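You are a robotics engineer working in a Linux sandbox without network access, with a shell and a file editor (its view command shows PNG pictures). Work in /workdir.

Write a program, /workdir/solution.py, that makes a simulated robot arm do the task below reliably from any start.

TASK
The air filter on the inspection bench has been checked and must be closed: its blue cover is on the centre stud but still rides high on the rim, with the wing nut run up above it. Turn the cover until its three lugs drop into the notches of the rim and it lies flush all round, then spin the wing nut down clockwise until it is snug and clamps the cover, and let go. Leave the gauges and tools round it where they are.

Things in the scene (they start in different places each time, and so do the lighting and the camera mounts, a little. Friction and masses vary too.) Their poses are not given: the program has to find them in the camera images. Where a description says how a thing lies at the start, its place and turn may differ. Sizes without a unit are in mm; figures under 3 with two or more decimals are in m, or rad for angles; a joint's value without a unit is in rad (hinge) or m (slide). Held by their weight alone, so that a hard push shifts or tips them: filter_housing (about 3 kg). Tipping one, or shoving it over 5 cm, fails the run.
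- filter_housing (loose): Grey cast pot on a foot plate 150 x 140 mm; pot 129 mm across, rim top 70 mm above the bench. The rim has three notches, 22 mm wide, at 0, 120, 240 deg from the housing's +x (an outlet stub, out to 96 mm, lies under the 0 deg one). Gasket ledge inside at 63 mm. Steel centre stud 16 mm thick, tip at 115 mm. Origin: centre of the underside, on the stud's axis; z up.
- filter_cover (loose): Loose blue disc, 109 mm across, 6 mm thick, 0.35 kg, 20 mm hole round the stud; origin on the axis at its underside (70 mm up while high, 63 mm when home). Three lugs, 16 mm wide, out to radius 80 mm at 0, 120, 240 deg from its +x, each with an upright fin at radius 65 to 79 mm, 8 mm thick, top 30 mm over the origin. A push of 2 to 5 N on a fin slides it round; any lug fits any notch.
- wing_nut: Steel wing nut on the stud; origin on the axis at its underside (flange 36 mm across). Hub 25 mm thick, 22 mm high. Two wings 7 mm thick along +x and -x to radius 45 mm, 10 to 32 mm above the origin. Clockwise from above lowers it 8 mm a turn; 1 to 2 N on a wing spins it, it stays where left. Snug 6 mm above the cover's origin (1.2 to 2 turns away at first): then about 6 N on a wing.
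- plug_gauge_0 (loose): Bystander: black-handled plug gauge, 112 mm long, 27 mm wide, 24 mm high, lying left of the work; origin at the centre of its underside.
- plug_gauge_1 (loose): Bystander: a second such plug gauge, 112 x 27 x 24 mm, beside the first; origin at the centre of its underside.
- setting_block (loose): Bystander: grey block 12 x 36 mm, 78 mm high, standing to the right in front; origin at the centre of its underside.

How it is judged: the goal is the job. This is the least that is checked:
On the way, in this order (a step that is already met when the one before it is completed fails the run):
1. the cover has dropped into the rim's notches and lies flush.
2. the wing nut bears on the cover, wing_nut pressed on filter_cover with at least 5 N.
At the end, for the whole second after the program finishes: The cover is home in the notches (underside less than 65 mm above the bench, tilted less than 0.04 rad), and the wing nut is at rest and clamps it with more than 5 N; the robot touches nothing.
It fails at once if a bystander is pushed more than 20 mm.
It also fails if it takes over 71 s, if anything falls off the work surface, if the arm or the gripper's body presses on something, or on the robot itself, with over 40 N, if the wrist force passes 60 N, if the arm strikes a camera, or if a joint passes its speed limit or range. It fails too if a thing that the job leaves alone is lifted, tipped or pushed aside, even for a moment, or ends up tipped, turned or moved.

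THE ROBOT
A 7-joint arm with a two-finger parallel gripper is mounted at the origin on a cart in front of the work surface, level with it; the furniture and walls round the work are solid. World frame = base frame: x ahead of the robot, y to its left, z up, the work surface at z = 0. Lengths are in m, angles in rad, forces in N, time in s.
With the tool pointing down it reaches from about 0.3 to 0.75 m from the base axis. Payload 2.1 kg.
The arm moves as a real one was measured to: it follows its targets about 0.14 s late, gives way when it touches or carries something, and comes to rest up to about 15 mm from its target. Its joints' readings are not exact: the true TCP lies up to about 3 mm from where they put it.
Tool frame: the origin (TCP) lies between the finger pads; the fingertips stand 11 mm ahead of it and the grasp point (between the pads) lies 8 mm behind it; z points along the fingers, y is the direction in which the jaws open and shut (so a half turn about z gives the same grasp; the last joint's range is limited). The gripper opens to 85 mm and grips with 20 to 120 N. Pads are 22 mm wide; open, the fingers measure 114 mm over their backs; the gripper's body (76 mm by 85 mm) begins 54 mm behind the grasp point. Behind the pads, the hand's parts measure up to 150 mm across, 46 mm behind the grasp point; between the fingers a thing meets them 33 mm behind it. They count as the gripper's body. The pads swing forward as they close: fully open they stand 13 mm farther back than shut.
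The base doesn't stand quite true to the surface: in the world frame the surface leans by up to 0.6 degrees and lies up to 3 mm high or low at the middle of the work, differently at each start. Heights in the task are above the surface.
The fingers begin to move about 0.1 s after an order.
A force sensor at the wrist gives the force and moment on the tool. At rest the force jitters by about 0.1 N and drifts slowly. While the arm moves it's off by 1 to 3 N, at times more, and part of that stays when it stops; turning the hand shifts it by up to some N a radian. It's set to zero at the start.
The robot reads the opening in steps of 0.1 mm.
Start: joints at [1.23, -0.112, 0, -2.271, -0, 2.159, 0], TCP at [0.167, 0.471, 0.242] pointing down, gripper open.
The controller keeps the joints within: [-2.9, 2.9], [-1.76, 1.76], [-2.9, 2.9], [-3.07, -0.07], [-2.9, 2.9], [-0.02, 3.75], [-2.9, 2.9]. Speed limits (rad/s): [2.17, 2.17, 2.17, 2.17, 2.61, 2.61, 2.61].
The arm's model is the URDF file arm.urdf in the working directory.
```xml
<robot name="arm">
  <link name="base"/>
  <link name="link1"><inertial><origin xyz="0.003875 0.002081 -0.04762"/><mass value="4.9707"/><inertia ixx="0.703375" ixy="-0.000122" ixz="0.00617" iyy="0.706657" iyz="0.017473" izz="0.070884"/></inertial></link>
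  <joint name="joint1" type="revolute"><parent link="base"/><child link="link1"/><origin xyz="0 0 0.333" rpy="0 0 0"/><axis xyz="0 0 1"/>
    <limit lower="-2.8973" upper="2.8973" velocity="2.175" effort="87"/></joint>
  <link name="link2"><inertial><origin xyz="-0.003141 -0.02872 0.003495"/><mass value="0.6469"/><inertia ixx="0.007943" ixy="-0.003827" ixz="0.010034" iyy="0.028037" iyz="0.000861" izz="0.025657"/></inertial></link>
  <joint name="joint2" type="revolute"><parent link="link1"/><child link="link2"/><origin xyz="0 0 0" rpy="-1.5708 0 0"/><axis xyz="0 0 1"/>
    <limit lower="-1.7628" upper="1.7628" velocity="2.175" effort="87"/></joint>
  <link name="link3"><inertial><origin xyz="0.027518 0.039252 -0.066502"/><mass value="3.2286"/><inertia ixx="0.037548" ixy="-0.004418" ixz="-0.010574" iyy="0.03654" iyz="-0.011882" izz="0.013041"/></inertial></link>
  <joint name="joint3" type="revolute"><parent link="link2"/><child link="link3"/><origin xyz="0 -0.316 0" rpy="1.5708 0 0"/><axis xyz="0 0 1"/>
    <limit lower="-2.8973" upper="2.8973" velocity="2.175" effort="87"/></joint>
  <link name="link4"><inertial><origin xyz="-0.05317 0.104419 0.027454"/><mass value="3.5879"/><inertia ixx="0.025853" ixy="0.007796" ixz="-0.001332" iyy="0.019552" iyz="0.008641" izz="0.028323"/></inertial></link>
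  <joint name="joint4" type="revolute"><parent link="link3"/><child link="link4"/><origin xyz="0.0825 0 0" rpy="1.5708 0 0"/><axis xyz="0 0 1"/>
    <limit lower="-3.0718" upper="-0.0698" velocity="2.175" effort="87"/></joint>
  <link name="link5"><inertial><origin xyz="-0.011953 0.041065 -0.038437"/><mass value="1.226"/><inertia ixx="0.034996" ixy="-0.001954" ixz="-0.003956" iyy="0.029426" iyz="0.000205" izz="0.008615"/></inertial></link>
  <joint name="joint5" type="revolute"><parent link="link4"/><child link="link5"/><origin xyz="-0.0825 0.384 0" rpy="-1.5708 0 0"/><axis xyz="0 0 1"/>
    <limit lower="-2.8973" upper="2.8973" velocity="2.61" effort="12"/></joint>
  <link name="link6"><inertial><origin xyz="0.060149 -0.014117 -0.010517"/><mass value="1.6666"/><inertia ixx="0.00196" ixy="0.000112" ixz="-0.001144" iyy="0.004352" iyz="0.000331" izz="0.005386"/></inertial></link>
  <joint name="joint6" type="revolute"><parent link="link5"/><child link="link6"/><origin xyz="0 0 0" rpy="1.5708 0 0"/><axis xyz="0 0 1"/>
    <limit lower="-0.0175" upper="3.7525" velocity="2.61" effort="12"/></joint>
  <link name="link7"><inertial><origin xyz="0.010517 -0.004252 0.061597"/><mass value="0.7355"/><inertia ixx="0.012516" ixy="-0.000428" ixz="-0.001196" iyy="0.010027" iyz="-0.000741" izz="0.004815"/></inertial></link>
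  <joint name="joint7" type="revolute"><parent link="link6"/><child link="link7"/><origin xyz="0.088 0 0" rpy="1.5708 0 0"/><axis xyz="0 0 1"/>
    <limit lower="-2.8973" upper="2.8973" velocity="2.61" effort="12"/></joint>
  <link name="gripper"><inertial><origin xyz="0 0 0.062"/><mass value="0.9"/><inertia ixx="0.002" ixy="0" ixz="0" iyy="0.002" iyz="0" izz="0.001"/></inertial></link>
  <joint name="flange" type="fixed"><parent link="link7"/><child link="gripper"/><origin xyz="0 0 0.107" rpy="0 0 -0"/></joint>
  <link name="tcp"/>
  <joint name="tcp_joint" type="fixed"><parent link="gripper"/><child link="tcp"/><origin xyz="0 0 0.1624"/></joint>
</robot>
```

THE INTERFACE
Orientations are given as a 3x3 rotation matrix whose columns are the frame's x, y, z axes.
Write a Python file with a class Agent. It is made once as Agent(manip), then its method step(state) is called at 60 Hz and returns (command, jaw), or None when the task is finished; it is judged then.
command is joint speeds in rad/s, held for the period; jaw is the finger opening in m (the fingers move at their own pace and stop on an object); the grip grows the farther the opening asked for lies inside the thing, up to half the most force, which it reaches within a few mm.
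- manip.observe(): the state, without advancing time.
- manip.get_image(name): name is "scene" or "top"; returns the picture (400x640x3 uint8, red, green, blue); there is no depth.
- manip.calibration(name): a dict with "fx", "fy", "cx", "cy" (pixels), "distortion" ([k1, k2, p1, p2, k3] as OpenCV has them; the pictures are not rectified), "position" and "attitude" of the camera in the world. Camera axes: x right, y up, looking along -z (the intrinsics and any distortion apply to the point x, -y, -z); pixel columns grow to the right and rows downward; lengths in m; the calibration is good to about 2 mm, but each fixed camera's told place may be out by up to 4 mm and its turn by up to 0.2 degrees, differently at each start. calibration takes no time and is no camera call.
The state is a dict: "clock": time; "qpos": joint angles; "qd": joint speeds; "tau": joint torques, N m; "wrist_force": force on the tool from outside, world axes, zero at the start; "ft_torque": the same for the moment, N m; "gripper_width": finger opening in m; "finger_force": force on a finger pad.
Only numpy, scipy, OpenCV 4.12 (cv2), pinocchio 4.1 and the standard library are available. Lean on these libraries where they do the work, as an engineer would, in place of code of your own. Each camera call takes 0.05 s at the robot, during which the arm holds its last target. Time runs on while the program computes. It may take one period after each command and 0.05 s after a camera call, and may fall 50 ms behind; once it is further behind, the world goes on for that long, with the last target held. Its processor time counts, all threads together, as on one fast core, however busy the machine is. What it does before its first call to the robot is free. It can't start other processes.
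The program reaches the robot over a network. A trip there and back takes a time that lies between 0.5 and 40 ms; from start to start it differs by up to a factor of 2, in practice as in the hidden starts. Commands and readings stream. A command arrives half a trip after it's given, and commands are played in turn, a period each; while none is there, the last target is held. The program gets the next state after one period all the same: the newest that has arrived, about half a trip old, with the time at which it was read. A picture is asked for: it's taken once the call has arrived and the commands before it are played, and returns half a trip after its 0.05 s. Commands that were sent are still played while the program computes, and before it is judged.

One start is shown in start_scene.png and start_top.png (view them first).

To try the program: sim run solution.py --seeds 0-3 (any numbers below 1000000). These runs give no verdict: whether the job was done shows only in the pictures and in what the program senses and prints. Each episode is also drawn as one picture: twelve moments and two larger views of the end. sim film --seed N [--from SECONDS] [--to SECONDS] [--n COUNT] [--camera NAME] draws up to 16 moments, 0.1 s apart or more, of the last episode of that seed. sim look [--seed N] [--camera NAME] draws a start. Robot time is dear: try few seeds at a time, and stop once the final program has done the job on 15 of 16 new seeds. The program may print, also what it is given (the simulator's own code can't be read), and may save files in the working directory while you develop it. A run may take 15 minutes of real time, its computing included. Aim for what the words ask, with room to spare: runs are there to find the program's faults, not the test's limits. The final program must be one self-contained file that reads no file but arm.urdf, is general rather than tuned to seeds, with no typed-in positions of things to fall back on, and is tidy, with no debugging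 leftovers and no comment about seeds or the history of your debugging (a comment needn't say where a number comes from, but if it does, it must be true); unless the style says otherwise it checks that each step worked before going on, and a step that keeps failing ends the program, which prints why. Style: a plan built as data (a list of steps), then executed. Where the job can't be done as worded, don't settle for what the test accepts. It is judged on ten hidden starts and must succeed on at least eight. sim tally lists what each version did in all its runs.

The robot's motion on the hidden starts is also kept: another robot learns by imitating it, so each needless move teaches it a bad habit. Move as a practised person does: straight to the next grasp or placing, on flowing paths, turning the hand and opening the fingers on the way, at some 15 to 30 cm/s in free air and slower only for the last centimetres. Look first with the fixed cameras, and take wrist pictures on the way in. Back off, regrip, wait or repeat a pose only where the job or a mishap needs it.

View /workdir/start_scene.png

View /workdir/start_top.png

```bash
cd /workdir; ls -la; sim --help; sim run --help; sim look --help; sim film --help; nproc; python3 -c "import matplotlib"
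```

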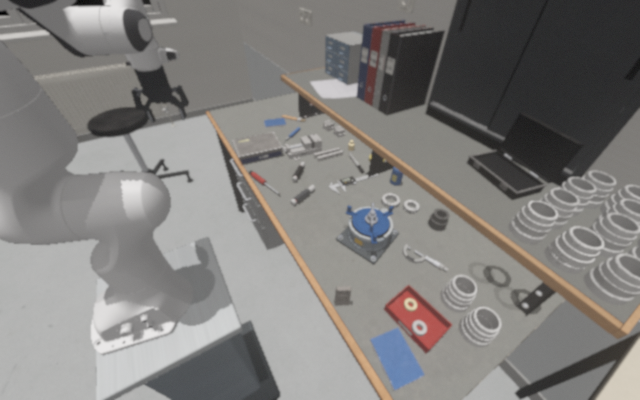

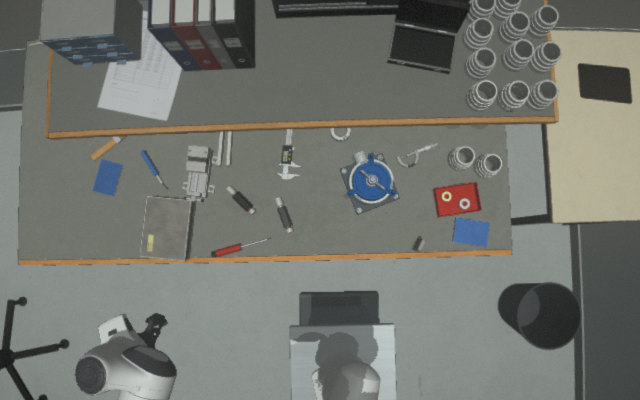

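```text
total 684
drwxr-xr-x  3 agent agent   4096 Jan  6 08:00 .
drwxr-xr-x 23 root  root    4096 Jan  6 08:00 ..
-rw-r--r--  1 agent agent   3563 Jan  1  1970 arm.urdf
drwxr-xr-x  2 agent agent   4096 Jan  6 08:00 pics
-rw-r--r--  1 agent agent 324411 Jan  1  1970 start_scene.png
-rw-r--r--  1 agent agent 355709 Jan  1  1970 start_top.png
usage: sim [-h] {run,look,film,tally} ...

positional arguments:
  {run,look,film,tally}

options:
  -h, --help            show this help message and exit
usage: sim run [-h] [--seeds SEEDS] [--film] program

positional arguments:
  program

options:
  -h, --help     show this help message and exit
  --seeds SEEDS
  --film
usage: sim look [-h] [--seed SEED] [--camera CAMERA]

options:
  -h, --help       show this help message and exit
  --seed SEED
  --camera CAMERA
usage: sim film [-h] [--seed SEED] [--from START] [--to STOP] [--n N]
                [--camera CAMERA]

options:
  -h, --help       show this help message and exit
  --seed SEED
  --from START
  --to STOP
  --n N
  --camera CAMERA
4
Traceback (most recent call last):
  File "<string>", line 1, in <module>
    import matplotlib
ModuleNotFoundError: No module named 'matplotlib'
```

```bash
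cd /workdir; mkdir -p data; cat > grab.py <<'E'
import numpy as np, pickle, time, os
class Agent:
    def __init__(s, m):
        s.m=m
    def step(s, st):
        m=s.m
        d={'st':st}
        for n in ('scene','top'):
            d[n]=m.get_image(n); d[n+'_cal']=m.calibration(n)
        d['top2']=m.get_image('top')
        k=len(os.listdir('/workdir/data'))
        pickle.dump(d,open('/workdir/data/g%d.pkl'%k,'wb'))
        print(k,st,d['scene_cal'],d['top_cal'])
        return None
E
sim run grab.py --seeds 0-5; ls data pics; sim look --seed 1; sim tally
```

```text
seed 0: ran (1.45 s)
  peaks (forces smoothed over 0.04 s; joint_speed as a share of its limit): {'wrist_N': 0.05, 'joint_speed': 0.0}
  printed:
    3 {'clock': 0.0, 'qpos': array([ 1.22999885e+00, -1.11790160e-01,  2.61069471e-06, -2.27160630e+00,
           -2.07458235e-07,  2.15909610e+00,  2.32745383e-06]), 'qd': array([-0.00173862, -0.0010621 , -0.00140305, -0.00021401,  0.00108919,
            0.00247247,  0.00021144]), 'tau': array([-1.18601860e-01, -2.61361080e+01, -1.56347510e-01,  2.25531618e+01,
            5.71227704e-01,  2.49493927e+00, -7.69098336e-03]), 'wrist_force': array([0., 0., 0.]), 'ft_torque': array([-0.00217493, -0.00140682, -0.00327143]), 'finger_force': 0.0, 'gripper_width': 0.085396} {'fx': 268.40855141887727, 'fy': 268.40855141887727, 'cx': 324.61241522671804, 'cy': 200.4602691656406, 'distortion': array([-0.0165296,  0.       ,  0.       ,  0.       ,  0.       ]), 'position': array([ 0.16594167, -0.49117165,  0.65808801]), 'attitude': array([[ 0.84712074,  0.38382136, -0.36751548],
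           [-0.53074625,  0.5768    , -0.62097518],
           [-0.02636061,  0.72109841,  0.69233099]])} {'fx': 458.3095864736257, 'fy': 458.3095864736257, 'cx': 321.6336855328219, 'cy': 206.54426222084908, 'distortion': array([-0.10195845,  0.        ,  0.        ,  0.        ,  0.        ]), 'position': array([0.4337729 , 0.05135416, 1.39431061]), 'attitude': array([[ 0.00411288,  0.99875895, -0.04963501],
           [-0.99998377,  0.00391213, -0.00414106],
           [-0.00394175,  0.04965123,  0.99875884]])}
seed 1: ran (1.46 s)
  peaks (forces smoothed over 0.04 s; joint_speed as a share of its limit): {'wrist_N': 0.03, 'joint_speed': 0.0}
  printed:
    2 {'clock': 0.0, 'qpos': array([ 1.23000032e+00, -1.11791804e-01,  3.68702417e-07, -2.27161170e+00,
            8.97780621e-08,  2.15909912e+00, -6.22589953e-07]), 'qd': array([-0.00142267, -0.00017695,  0.00182178,  0.00156299,  0.0010939 ,
            0.00118312,  0.00057325]), 'tau': array([-2.64910283e-01, -2.58508231e+01, -2.92119553e-01,  2.27087497e+01,
            6.35296445e-01,  2.53956488e+00, -8.09591913e-03]), 'wrist_force': array([0., 0., 0.]), 'ft_torque': array([ 0.00322828, -0.00738617,  0.00218527]), 'finger_force': 0.0, 'gripper_width': 0.085396} {'fx': 268.40855141887727, 'fy': 268.40855141887727, 'cx': 324.61241522671804, 'cy': 200.4602691656406, 'distortion': array([-0.0165296,  0.       ,  0.       ,  0.       ,  0.       ]), 'position': array([ 0.1866343 , -0.46933627,  0.66557107]), 'attitude': array([[ 0.84477838,  0.37684328, -0.37991924],
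           [-0.53504229,  0.58302356, -0.61140272],
           [-0.00890114,  0.71977266,  0.69415279]])} {'fx': 458.3095864736257, 'fy': 458.3095864736257, 'cx': 321.6336855328219, 'cy': 206.54426222084908, 'distortion': array([-0.10195845,  0.        ,  0.        ,  0.        ,  0.        ]), 'position': array([0.44728084, 0.04842972, 1.38891494]), 'attitude': array([[-0.01932416,  0.99967252, -0.01677595],
           [-0.99978052, -0.019185  ,  0.00841651],
           [ 0.00809191,  0.01693491,  0.99982385]])}
seed 2: ran (1.46 s)
  peaks (forces smoothed over 0.04 s; joint_speed as a share of its limit): {'wrist_N': 0.03, 'joint_speed': 0.0}
  printed:
    1 {'clock': 0.0, 'qpos': array([ 1.23000242e+00, -1.11788383e-01,  1.17946224e-06, -2.27160618e+00,
           -1.18483798e-06,  2.15910229e+00,  4.51987678e-07]), 'qd': array([ 0.00104515,  0.0005201 ,  0.00096066, -0.00139308,  0.00061078,
            0.00063848,  0.00050079]), 'tau': array([ -0.08204963, -26.1794895 ,  -0.18584418,  22.535527  ,
             0.58987262,   2.49554876,  -0.0832371 ]), 'wrist_force': array([0., 0., 0.]), 'ft_torque': array([ 0.00081303,  0.00424164, -0.00231016]), 'finger_force': 0.0, 'gripper_width': 0.085396} {'fx': 268.40855141887727, 'fy': 268.40855141887727, 'cx': 324.61241522671804, 'cy': 200.4602691656406, 'distortion': array([-0.0165296,  0.       ,  0.       ,  0.       ,  0.       ]), 'position': array([ 0.16063045, -0.49403504,  0.66401025]), 'attitude': array([[ 0.85129208,  0.3641595 , -0.37774283],
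           [-0.52468962,  0.59304172, -0.61073917],
           [ 0.00161079,  0.71811516,  0.69592243]])} {'fx': 458.3095864736257, 'fy': 458.3095864736257, 'cx': 321.6336855328219, 'cy': 206.54426222084908, 'distortion': array([-0.10195845,  0.        ,  0.        ,  0.        ,  0.        ]), 'position': array([0.41781018, 0.03128393, 1.41453256]), 'attitude': array([[-0.02911282,  0.99840588, -0.04835443],
           [-0.99951866, -0.02959581, -0.00930269],
           [-0.01071895,  0.04806032,  0.99878692]])}
seed 3: ran (1.46 s)
  peaks (forces smoothed over 0.04 s; joint_speed as a share of its limit): {'wrist_N': 0.03, 'joint_speed': 0.0}
  printed:
    0 {'clock': 0.0, 'qpos': array([ 1.23000105e+00, -1.11788979e-01, -9.38930078e-06, -2.27160638e+00,
            2.11693626e-06,  2.15910013e+00,  8.50784319e-07]), 'qd': array([ 1.19249260e-04,  8.42248436e-04, -2.22527340e-04, -1.25727662e-03,
           -7.78587924e-05, -1.63843903e-03, -1.76318389e-04]), 'tau': array([ 2.25292708e-01, -2.61218610e+01,  1.11655091e-01,  2.24806454e+01,
            5.90516020e-01,  2.53808017e+00,  4.80943555e-03]), 'wrist_force': array([0., 0., 0.]), 'ft_torque': array([-0.00214856, -0.00298689, -0.00456748]), 'finger_force': 0.0, 'gripper_width': 0.085396} {'fx': 268.40855141887727, 'fy': 268.40855141887727, 'cx': 324.61241522671804, 'cy': 200.4602691656406, 'distortion': array([-0.0165296,  0.       ,  0.       ,  0.       ,  0.       ]), 'position': array([ 0.1640666 , -0.48011336,  0.66594226]), 'attitude': array([[ 0.87094267,  0.31904364, -0.37372452],
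           [-0.49065912,  0.60596021, -0.62615162],
           [ 0.0266925 ,  0.72871351,  0.68429827]])} {'fx': 458.3095864736257, 'fy': 458.3095864736257, 'cx': 321.6336855328219, 'cy': 206.54426222084908, 'distortion': array([-0.10195845,  0.        ,  0.        ,  0.        ,  0.        ]), 'position': array([0.42179404, 0.03649337, 1.40765428]), 'attitude': array([[-0.01254713,  0.99899773, -0.04296635],
           [-0.99989673, -0.01283637, -0.00646253],
           [-0.00700759,  0.04288083,  0.99905562]])}
seed 4: ran (1.45 s)
  peaks (forces smoothed over 0.04 s; joint_speed as a share of its limit): {'wrist_N': 0.03, 'joint_speed': 0.0}
  printed:
    4 {'clock': 0.0, 'qpos': array([ 1.23000084e+00, -1.11791805e-01,  8.61203261e-07, -2.27160951e+00,
            2.94097070e-07,  2.15909817e+00, -2.50187110e-06]), 'qd': array([-0.00050958, -0.00071867, -0.00082373,  0.00071766,  0.00092488,
           -0.00056894, -0.00019943]), 'tau': array([ -0.1808281 , -25.96320822,  -0.30854178,  22.64110475,
             0.55954269,   2.6099871 ,  -0.09946212]), 'wrist_force': array([0., 0., 0.]), 'ft_torque': array([ 0.00848371, -0.00609335,  0.00911053]), 'finger_force': 0.0, 'gripper_width': 0.085396} {'fx': 268.40855141887727, 'fy': 268.40855141887727, 'cx': 324.61241522671804, 'cy': 200.4602691656406, 'distortion': array([-0.0165296,  0.       ,  0.       ,  0.       ,  0.       ]), 'position': array([ 0.18144446, -0.46556052,  0.68845682]), 'attitude': array([[ 0.84616868,  0.38487114, -0.36860923],
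           [-0.53291407,  0.609705  , -0.58673879],
           [-0.00107594,  0.69291704,  0.72101652]])} {'fx': 458.3095864736257, 'fy': 458.3095864736257, 'cx': 321.6336855328219, 'cy': 206.54426222084908, 'distortion': array([-0.10195845,  0.        ,  0.        ,  0.        ,  0.        ]), 'position': array([0.44571141, 0.04861399, 1.38937995]), 'attitude': array([[-0.03159154,  0.99843906, -0.04605879],
           [-0.99946003, -0.03114016,  0.01048512],
           [ 0.00903447,  0.04636516,  0.9988837 ]])}
seed 5: ran (1.45 s)
  peaks (forces smoothed over 0.04 s; joint_speed as a share of its limit): {'wrist_N': 0.04, 'joint_speed': 0.0}
  printed:
    5 {'clock': 0.0, 'qpos': array([ 1.23000109e+00, -1.11789638e-01,  6.06453957e-07, -2.27160837e+00,
            7.03431915e-07,  2.15909855e+00, -2.81189874e-06]), 'qd': array([-8.33534653e-04, -1.78493152e-03,  3.56527769e-04,  7.97985425e-05,
            9.59426693e-04, -2.18394325e-03, -1.12584175e-03]), 'tau': array([-8.94175369e-02, -2.62753603e+01, -1.78920315e-01,  2.24316389e+01,
            5.42880602e-01,  2.47629904e+00,  2.07410252e-02]), 'wrist_force': array([0., 0., 0.]), 'ft_torque': array([-0.00071697,  0.0019191 ,  0.00307634]), 'finger_force': 0.0, 'gripper_width': 0.085396} {'fx': 268.40855141887727, 'fy': 268.40855141887727, 'cx': 324.61241522671804, 'cy': 200.4602691656406, 'distortion': array([-0.0165296,  0.       ,  0.       ,  0.       ,  0.       ]), 'position': array([ 0.17189632, -0.46675603,  0.65525224]), 'attitude': array([[ 0.83031929,  0.38303854, -0.40478557],
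           [-0.55707434,  0.55037128, -0.62190002],
           [-0.01542932,  0.74187124,  0.67036483]])} {'fx': 458.3095864736257, 'fy': 458.3095864736257, 'cx': 321.6336855328219, 'cy': 206.54426222084908, 'distortion': array([-0.10195845,  0.        ,  0.        ,  0.        ,  0.        ]), 'position': array([0.41161646, 0.03455317, 1.4146879 ]), 'attitude': array([[-0.01853924,  0.99817536, -0.05746526],
           [-0.99981076, -0.01884706, -0.00481934],
           [-0.0058936 ,  0.05736504,  0.99833587]])}
6 run
data:
g0.pkl
g1.pkl
g2.pkl
g3.pkl
g4.pkl
g5.pkl

pics:
picture: /workdir/pics/look_1.png
version 1, grab.py: 6 runs, on seeds 0-5; peak wrist force 0 N, highest fall 0 mm, largest shift of a thing to be left alone 0 mm
The program as it stands hasn't run.
```

```bash
cd /workdir; cat > crop.py <<'E'
import pickle,cv2,numpy as np,glob
rows=[[],[]]
for k in range(6):
    d=pickle.load(open(f'data/g{k}.pkl','rb'))
    for j,n in enumerate(('top','scene')):
        im=d[n].astype(int)
        m=((im[...,2]-im[...,0])>50).astype(np.uint8)
        N,l,s,c=cv2.connectedComponentsWithStats(cv2.dilate(m,np.ones((3,3))))
        i=min([i for i in range(1,N) if s[i,4]>200],key=lambda i:np.hypot(c[i][0]-365,c[i][1]-(180 if j==0 else 220)))
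        x,y=c[i].astype(int)
        print(k,n,x,y)
        rows[j].append(cv2.resize(d[n][y-40:y+40,x-40:x+40,::-1],None,fx=7,fy=7,interpolation=cv2.INTER_CUBIC))
    print(np.std(d['top'].astype(float)-d['top2']))
for j,n in enumerate(('top','scene')):
    cv2.imwrite(f'pics/c_{n}.png',np.vstack([np.hstack(rows[j][:3]),np.hstack(rows[j][3:])]))
E
python3 crop.py
```

View /workdir/pics/c_top.png

View /workdir/pics/c_scene.png

View /workdir/pics/look_1.png

```text
0 top 333 199
0 scene 334 212
1.9829236881874313
1 top 333 195
1 scene 334 202
2.0079981629193107
2 top 301 184
2 scene 326 192
1.9953129403155239
3 top 344 174
3 scene 362 195
1.9461690009537809
4 top 330 209
4 scene 329 206
2.0418250252082384
5 top 293 216
5 scene 300 201
2.112628352383863
```

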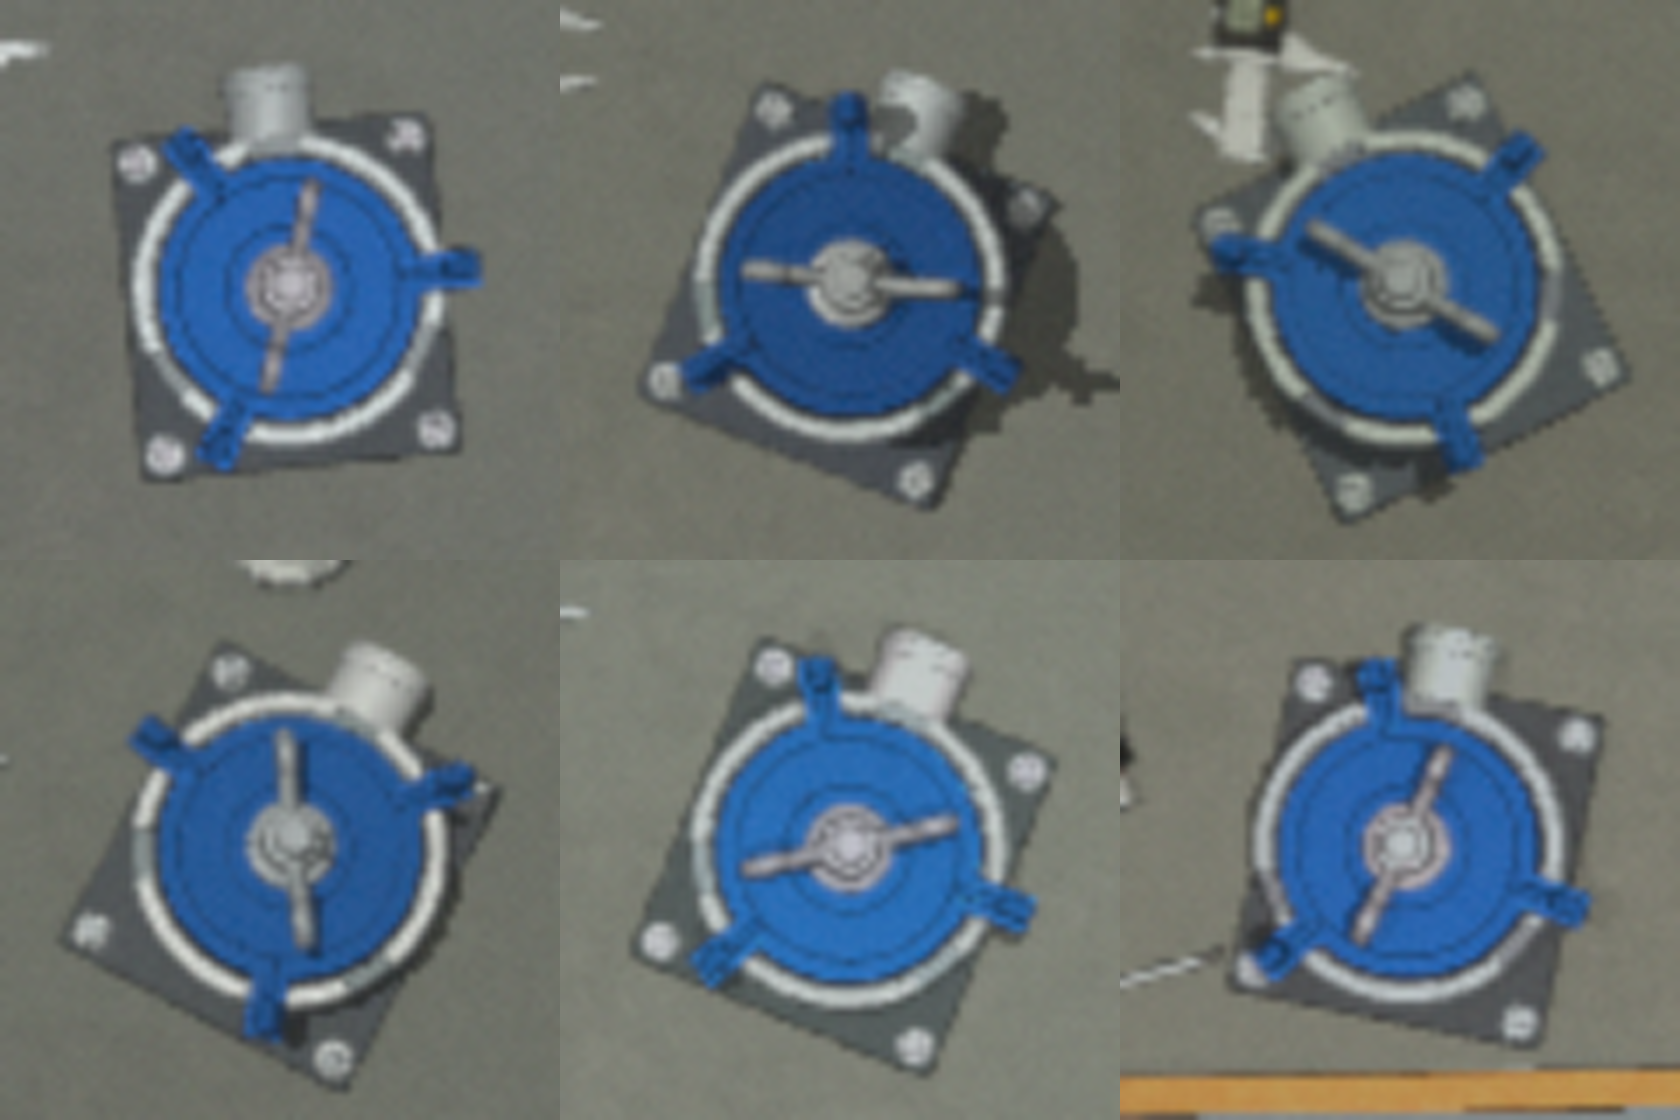

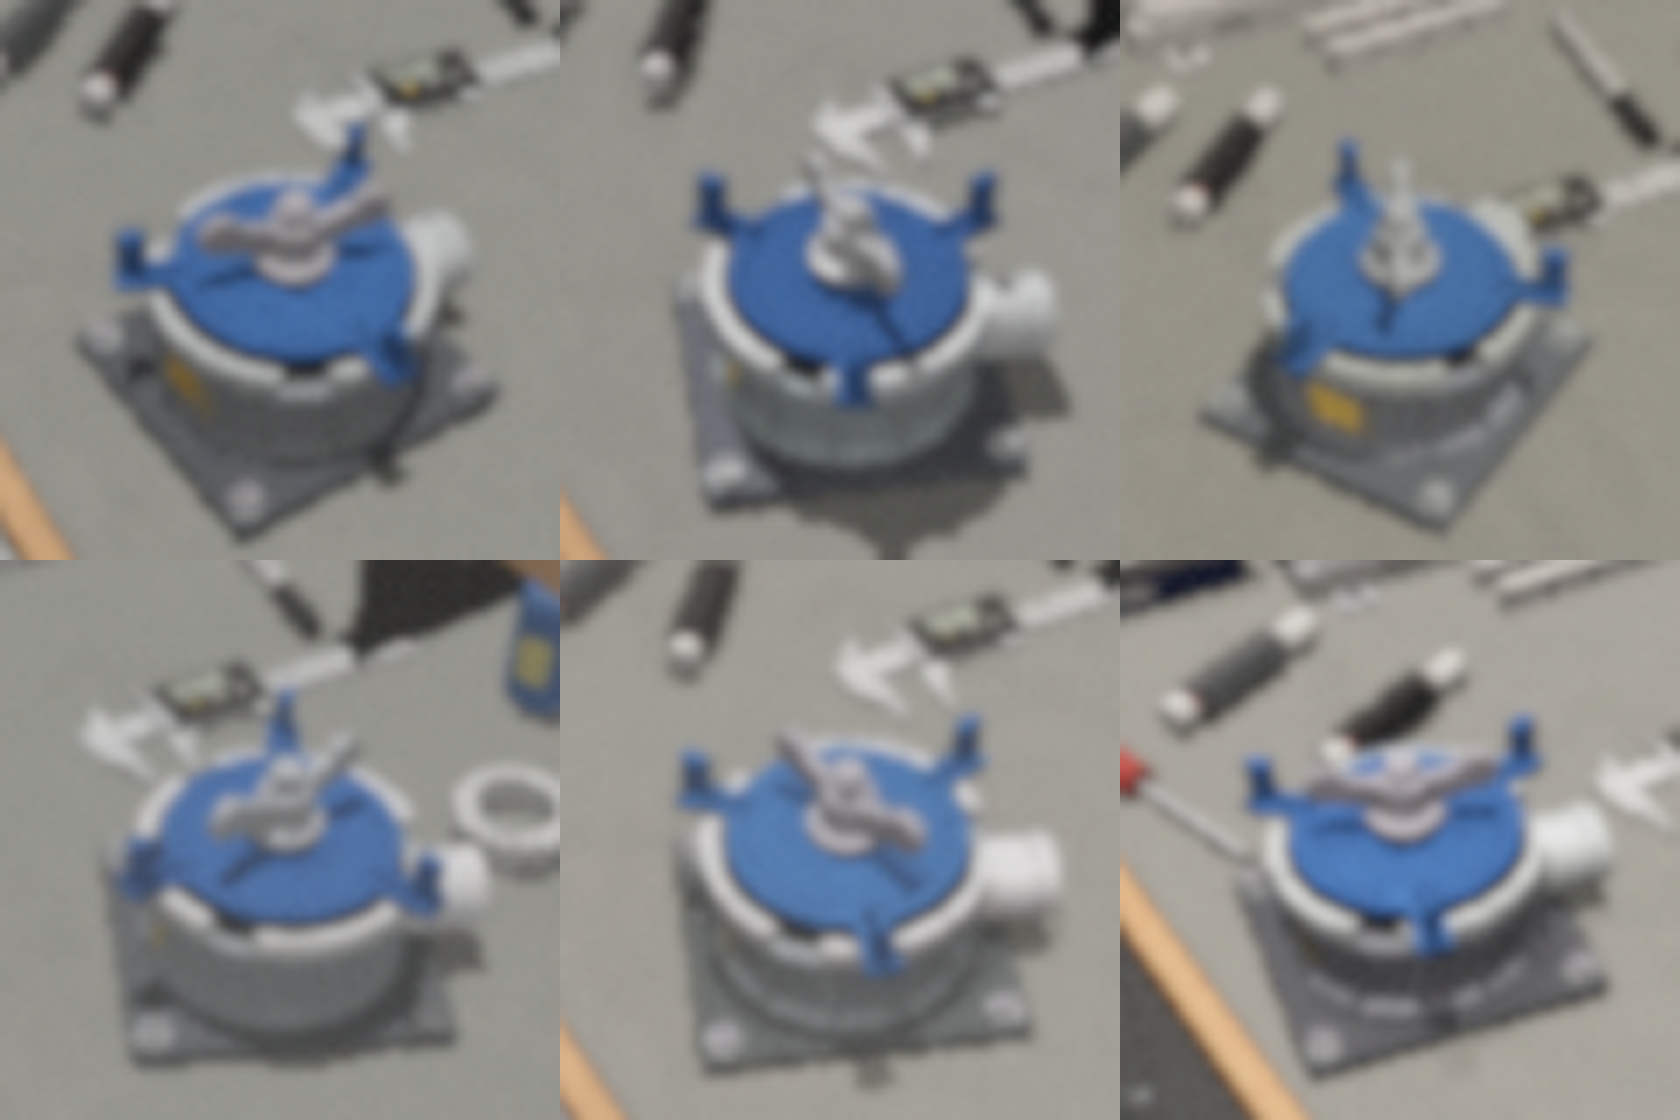

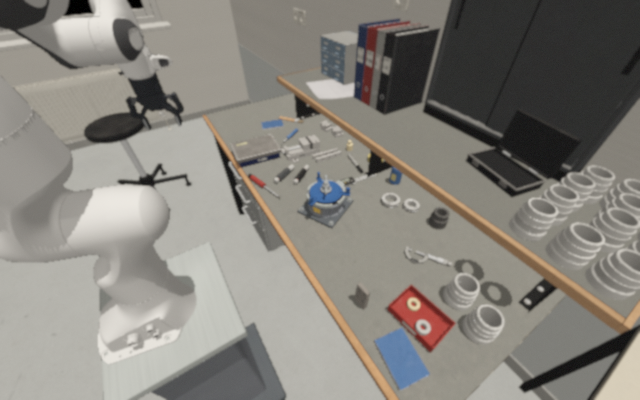

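```bash
cd /workdir; cat > geo.py <<'E'
import pickle,cv2,numpy as np
def ray(c,uv):
    K=np.array([[c['fx'],0,c['cx']],[0,c['fy'],c['cy']],[0,0,1]])
    p=cv2.undistortPoints(np.array([[uv]],float),K,c['distortion'])[0,0]
    d=c['attitude']@np.array([p[0],-p[1],-1]);return c['position'],d/np.linalg.norm(d)
def onz(c,uv,z):
    o,d=ray(c,uv);return o+d*(z-o[2])/d[2]
for k,uv in enumerate([(333,199),(333,195),(301,184),(344,174),(330,209),(293,216)]):
    d=pickle.load(open(f'data/g{k}.pkl','rb'))
    print(k,onz(d['top_cal'],uv,.076))
    # shelf edge planes
    pl=[]
    for n in ('top','scene'):
        im=d[n].astype(int); m=((im[...,0]-im[...,2]>55)&(im[...,1]-im[...,2]>25)&(im[...,0]-im[...,1]>20)).astype(np.uint8)
        N,l,s,c=cv2.connectedComponentsWithStats(m)
        for i in range(1,N):
            if s[i,4]>500:
                ys,xs=np.nonzero(l==i)
                for z in (0,.2,.25,.3):
                    P=np.array([onz(d[n+'_cal'],(x,y),z) for x,y in zip(xs[::20],ys[::20])]); P=P[abs(P[:,1])<.3]
                    if len(P): print('   ',n,z,np.percentile(P[:,0],[5,50,95]).round(3),end='')
                print()
d=pickle.load(open(f'data/g0.pkl','rb'))
cv2.imwrite('pics/h.png',np.hstack([cv2.resize(d['scene'][0:140,80:220,::-1],None,fx=6,fy=6,interpolation=cv2.INTER_CUBIC),cv2.resize(d['top'][260:400,50:190,::-1],None,fx=6,fy=6,interpolation=cv2.INTER_CUBIC)]))
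E
python3 geo.py
```

View /workdir/pics/h.png

```text
0 [0.50061279 0.01175601 0.076     ]
    top 0 [0.756 0.765 0.772]    top 0.2 [0.709 0.716 0.722]    top 0.25 [0.697 0.704 0.71 ]    top 0.3 [0.685 0.691 0.698]
    top 0 [0.349 0.357 0.363]    top 0.2 [0.36  0.366 0.372]    top 0.25 [0.362 0.368 0.374]    top 0.3 [0.365 0.37  0.376]
    scene 0 [0.934 0.942 0.95 ]    scene 0.2 [0.702 0.708 0.714]    scene 0.25 [0.645 0.65  0.655]    scene 0.3 [0.587 0.592 0.596]
    scene 0 [0.346 0.352 0.36 ]    scene 0.2 [0.291 0.295 0.301]    scene 0.25 [0.277 0.281 0.287]    scene 0.3 [0.263 0.267 0.272]
1 [0.51544484 0.00950635 0.076     ]
    top 0 [0.763 0.771 0.778]    top 0.2 [0.714 0.721 0.727]    top 0.25 [0.702 0.708 0.715]    top 0.3 [0.69  0.696 0.702]
    top 0 [0.352 0.359 0.367]    top 0.2 [0.362 0.367 0.374]    top 0.25 [0.363 0.37  0.376]    top 0.3 [0.366 0.372 0.378]
    scene 0 [0.929 0.937 0.952]    scene 0.2 [0.698 0.705 0.716]    scene 0.25 [0.64  0.647 0.656]    scene 0.3 [0.582 0.588 0.596]
    scene 0 [0.344 0.352 0.36 ]    scene 0.2 [0.289 0.295 0.3  ]    scene 0.25 [0.275 0.281 0.285]    scene 0.3 [0.261 0.266 0.269]
2 [0.53509612 0.09529318 0.076     ]
    top 0 [0.753 0.761 0.769]    top 0.2 [0.709 0.716 0.723]    top 0.25 [0.698 0.705 0.711]    top 0.3 [0.687 0.693 0.7  ]
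    top 0 [0.346 0.354 0.361]    top 0.2 [0.361 0.367 0.374]    top 0.25 [0.364 0.37  0.377]    top 0.3 [0.368 0.374 0.38 ]

    scene 0 [0.925 0.934 0.948]    scene 0.2 [0.703 0.713 0.72 ]    scene 0.25 [0.649 0.658 0.662]    scene 0.3 [0.593 0.601 0.605]
    scene 0 [0.347 0.354 0.364]    scene 0.2 [0.299 0.303 0.311]    scene 0.25 [0.287 0.29  0.298]    scene 0.3 [0.275 0.278 0.284]
3 [ 0.59377151 -0.00747303  0.076     ]
    top 0 [0.761 0.769 0.777]    top 0.2 [0.714 0.72  0.728]    top 0.25 [0.702 0.709 0.715]    top 0.3 [0.691 0.696 0.703]
    top 0 [0.35  0.359 0.366]    top 0.2 [0.362 0.37  0.375]    top 0.25 [0.366 0.372 0.378]    top 0.3 [0.369 0.375 0.38 ]
    scene 0 [0.943 0.952 0.964]    scene 0.2 [0.707 0.716 0.724]    scene 0.25 [0.648 0.657 0.663]    scene 0.3 [0.589 0.597 0.603]
    scene 0 [0.347 0.354 0.36 ]    scene 0.2 [0.293 0.297 0.302]    scene 0.25 [0.279 0.283 0.287]    scene 0.3 [0.265 0.268 0.273]
4 [0.49847445 0.01106009 0.076     ]
    top 0 [0.751 0.759 0.767]    top 0.2 [0.708 0.714 0.721]    top 0.25 [0.697 0.703 0.709]    top 0.3 [0.685 0.691 0.698]
    top 0 [0.344 0.352 0.359]    top 0.2 [0.359 0.366 0.372]    top 0.25 [0.362 0.369 0.375]    top 0.3 [0.366 0.372 0.378]
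    scene 0 [0.924 0.935 0.943]    scene 0.2 [0.708 0.715 0.721]    scene 0.25 [0.654 0.66  0.665]    scene 0.3 [0.599 0.605 0.61 ]
    scene 0 [0.346 0.355 0.361]    scene 0.2 [0.297 0.304 0.309]    scene 0.25 [0.284 0.292 0.295]    scene 0.3 [0.272 0.279 0.282]
5 [0.46255768 0.12526048 0.076     ]
    top 0 [0.758 0.765 0.773]    top 0.2 [0.709 0.715 0.722]    top 0.25 [0.697 0.703 0.709]    top 0.3 [0.685 0.69  0.696]
    top 0 [0.348 0.356 0.363]    top 0.2 [0.357 0.364 0.37 ]    top 0.25 [0.359 0.366 0.372]    top 0.3 [0.361 0.368 0.373]
    scene 0 [0.937 0.945 0.958]    scene 0.2 [0.703 0.711 0.719]    scene 0.25 [0.645 0.653 0.659]    scene 0.3 [0.587 0.593 0.599]
    scene 0 [0.348 0.355 0.364]    scene 0.2 [0.294 0.299 0.306]    scene 0.25 [0.28  0.285 0.291]    scene 0.3 [0.267 0.271 0.276]
```

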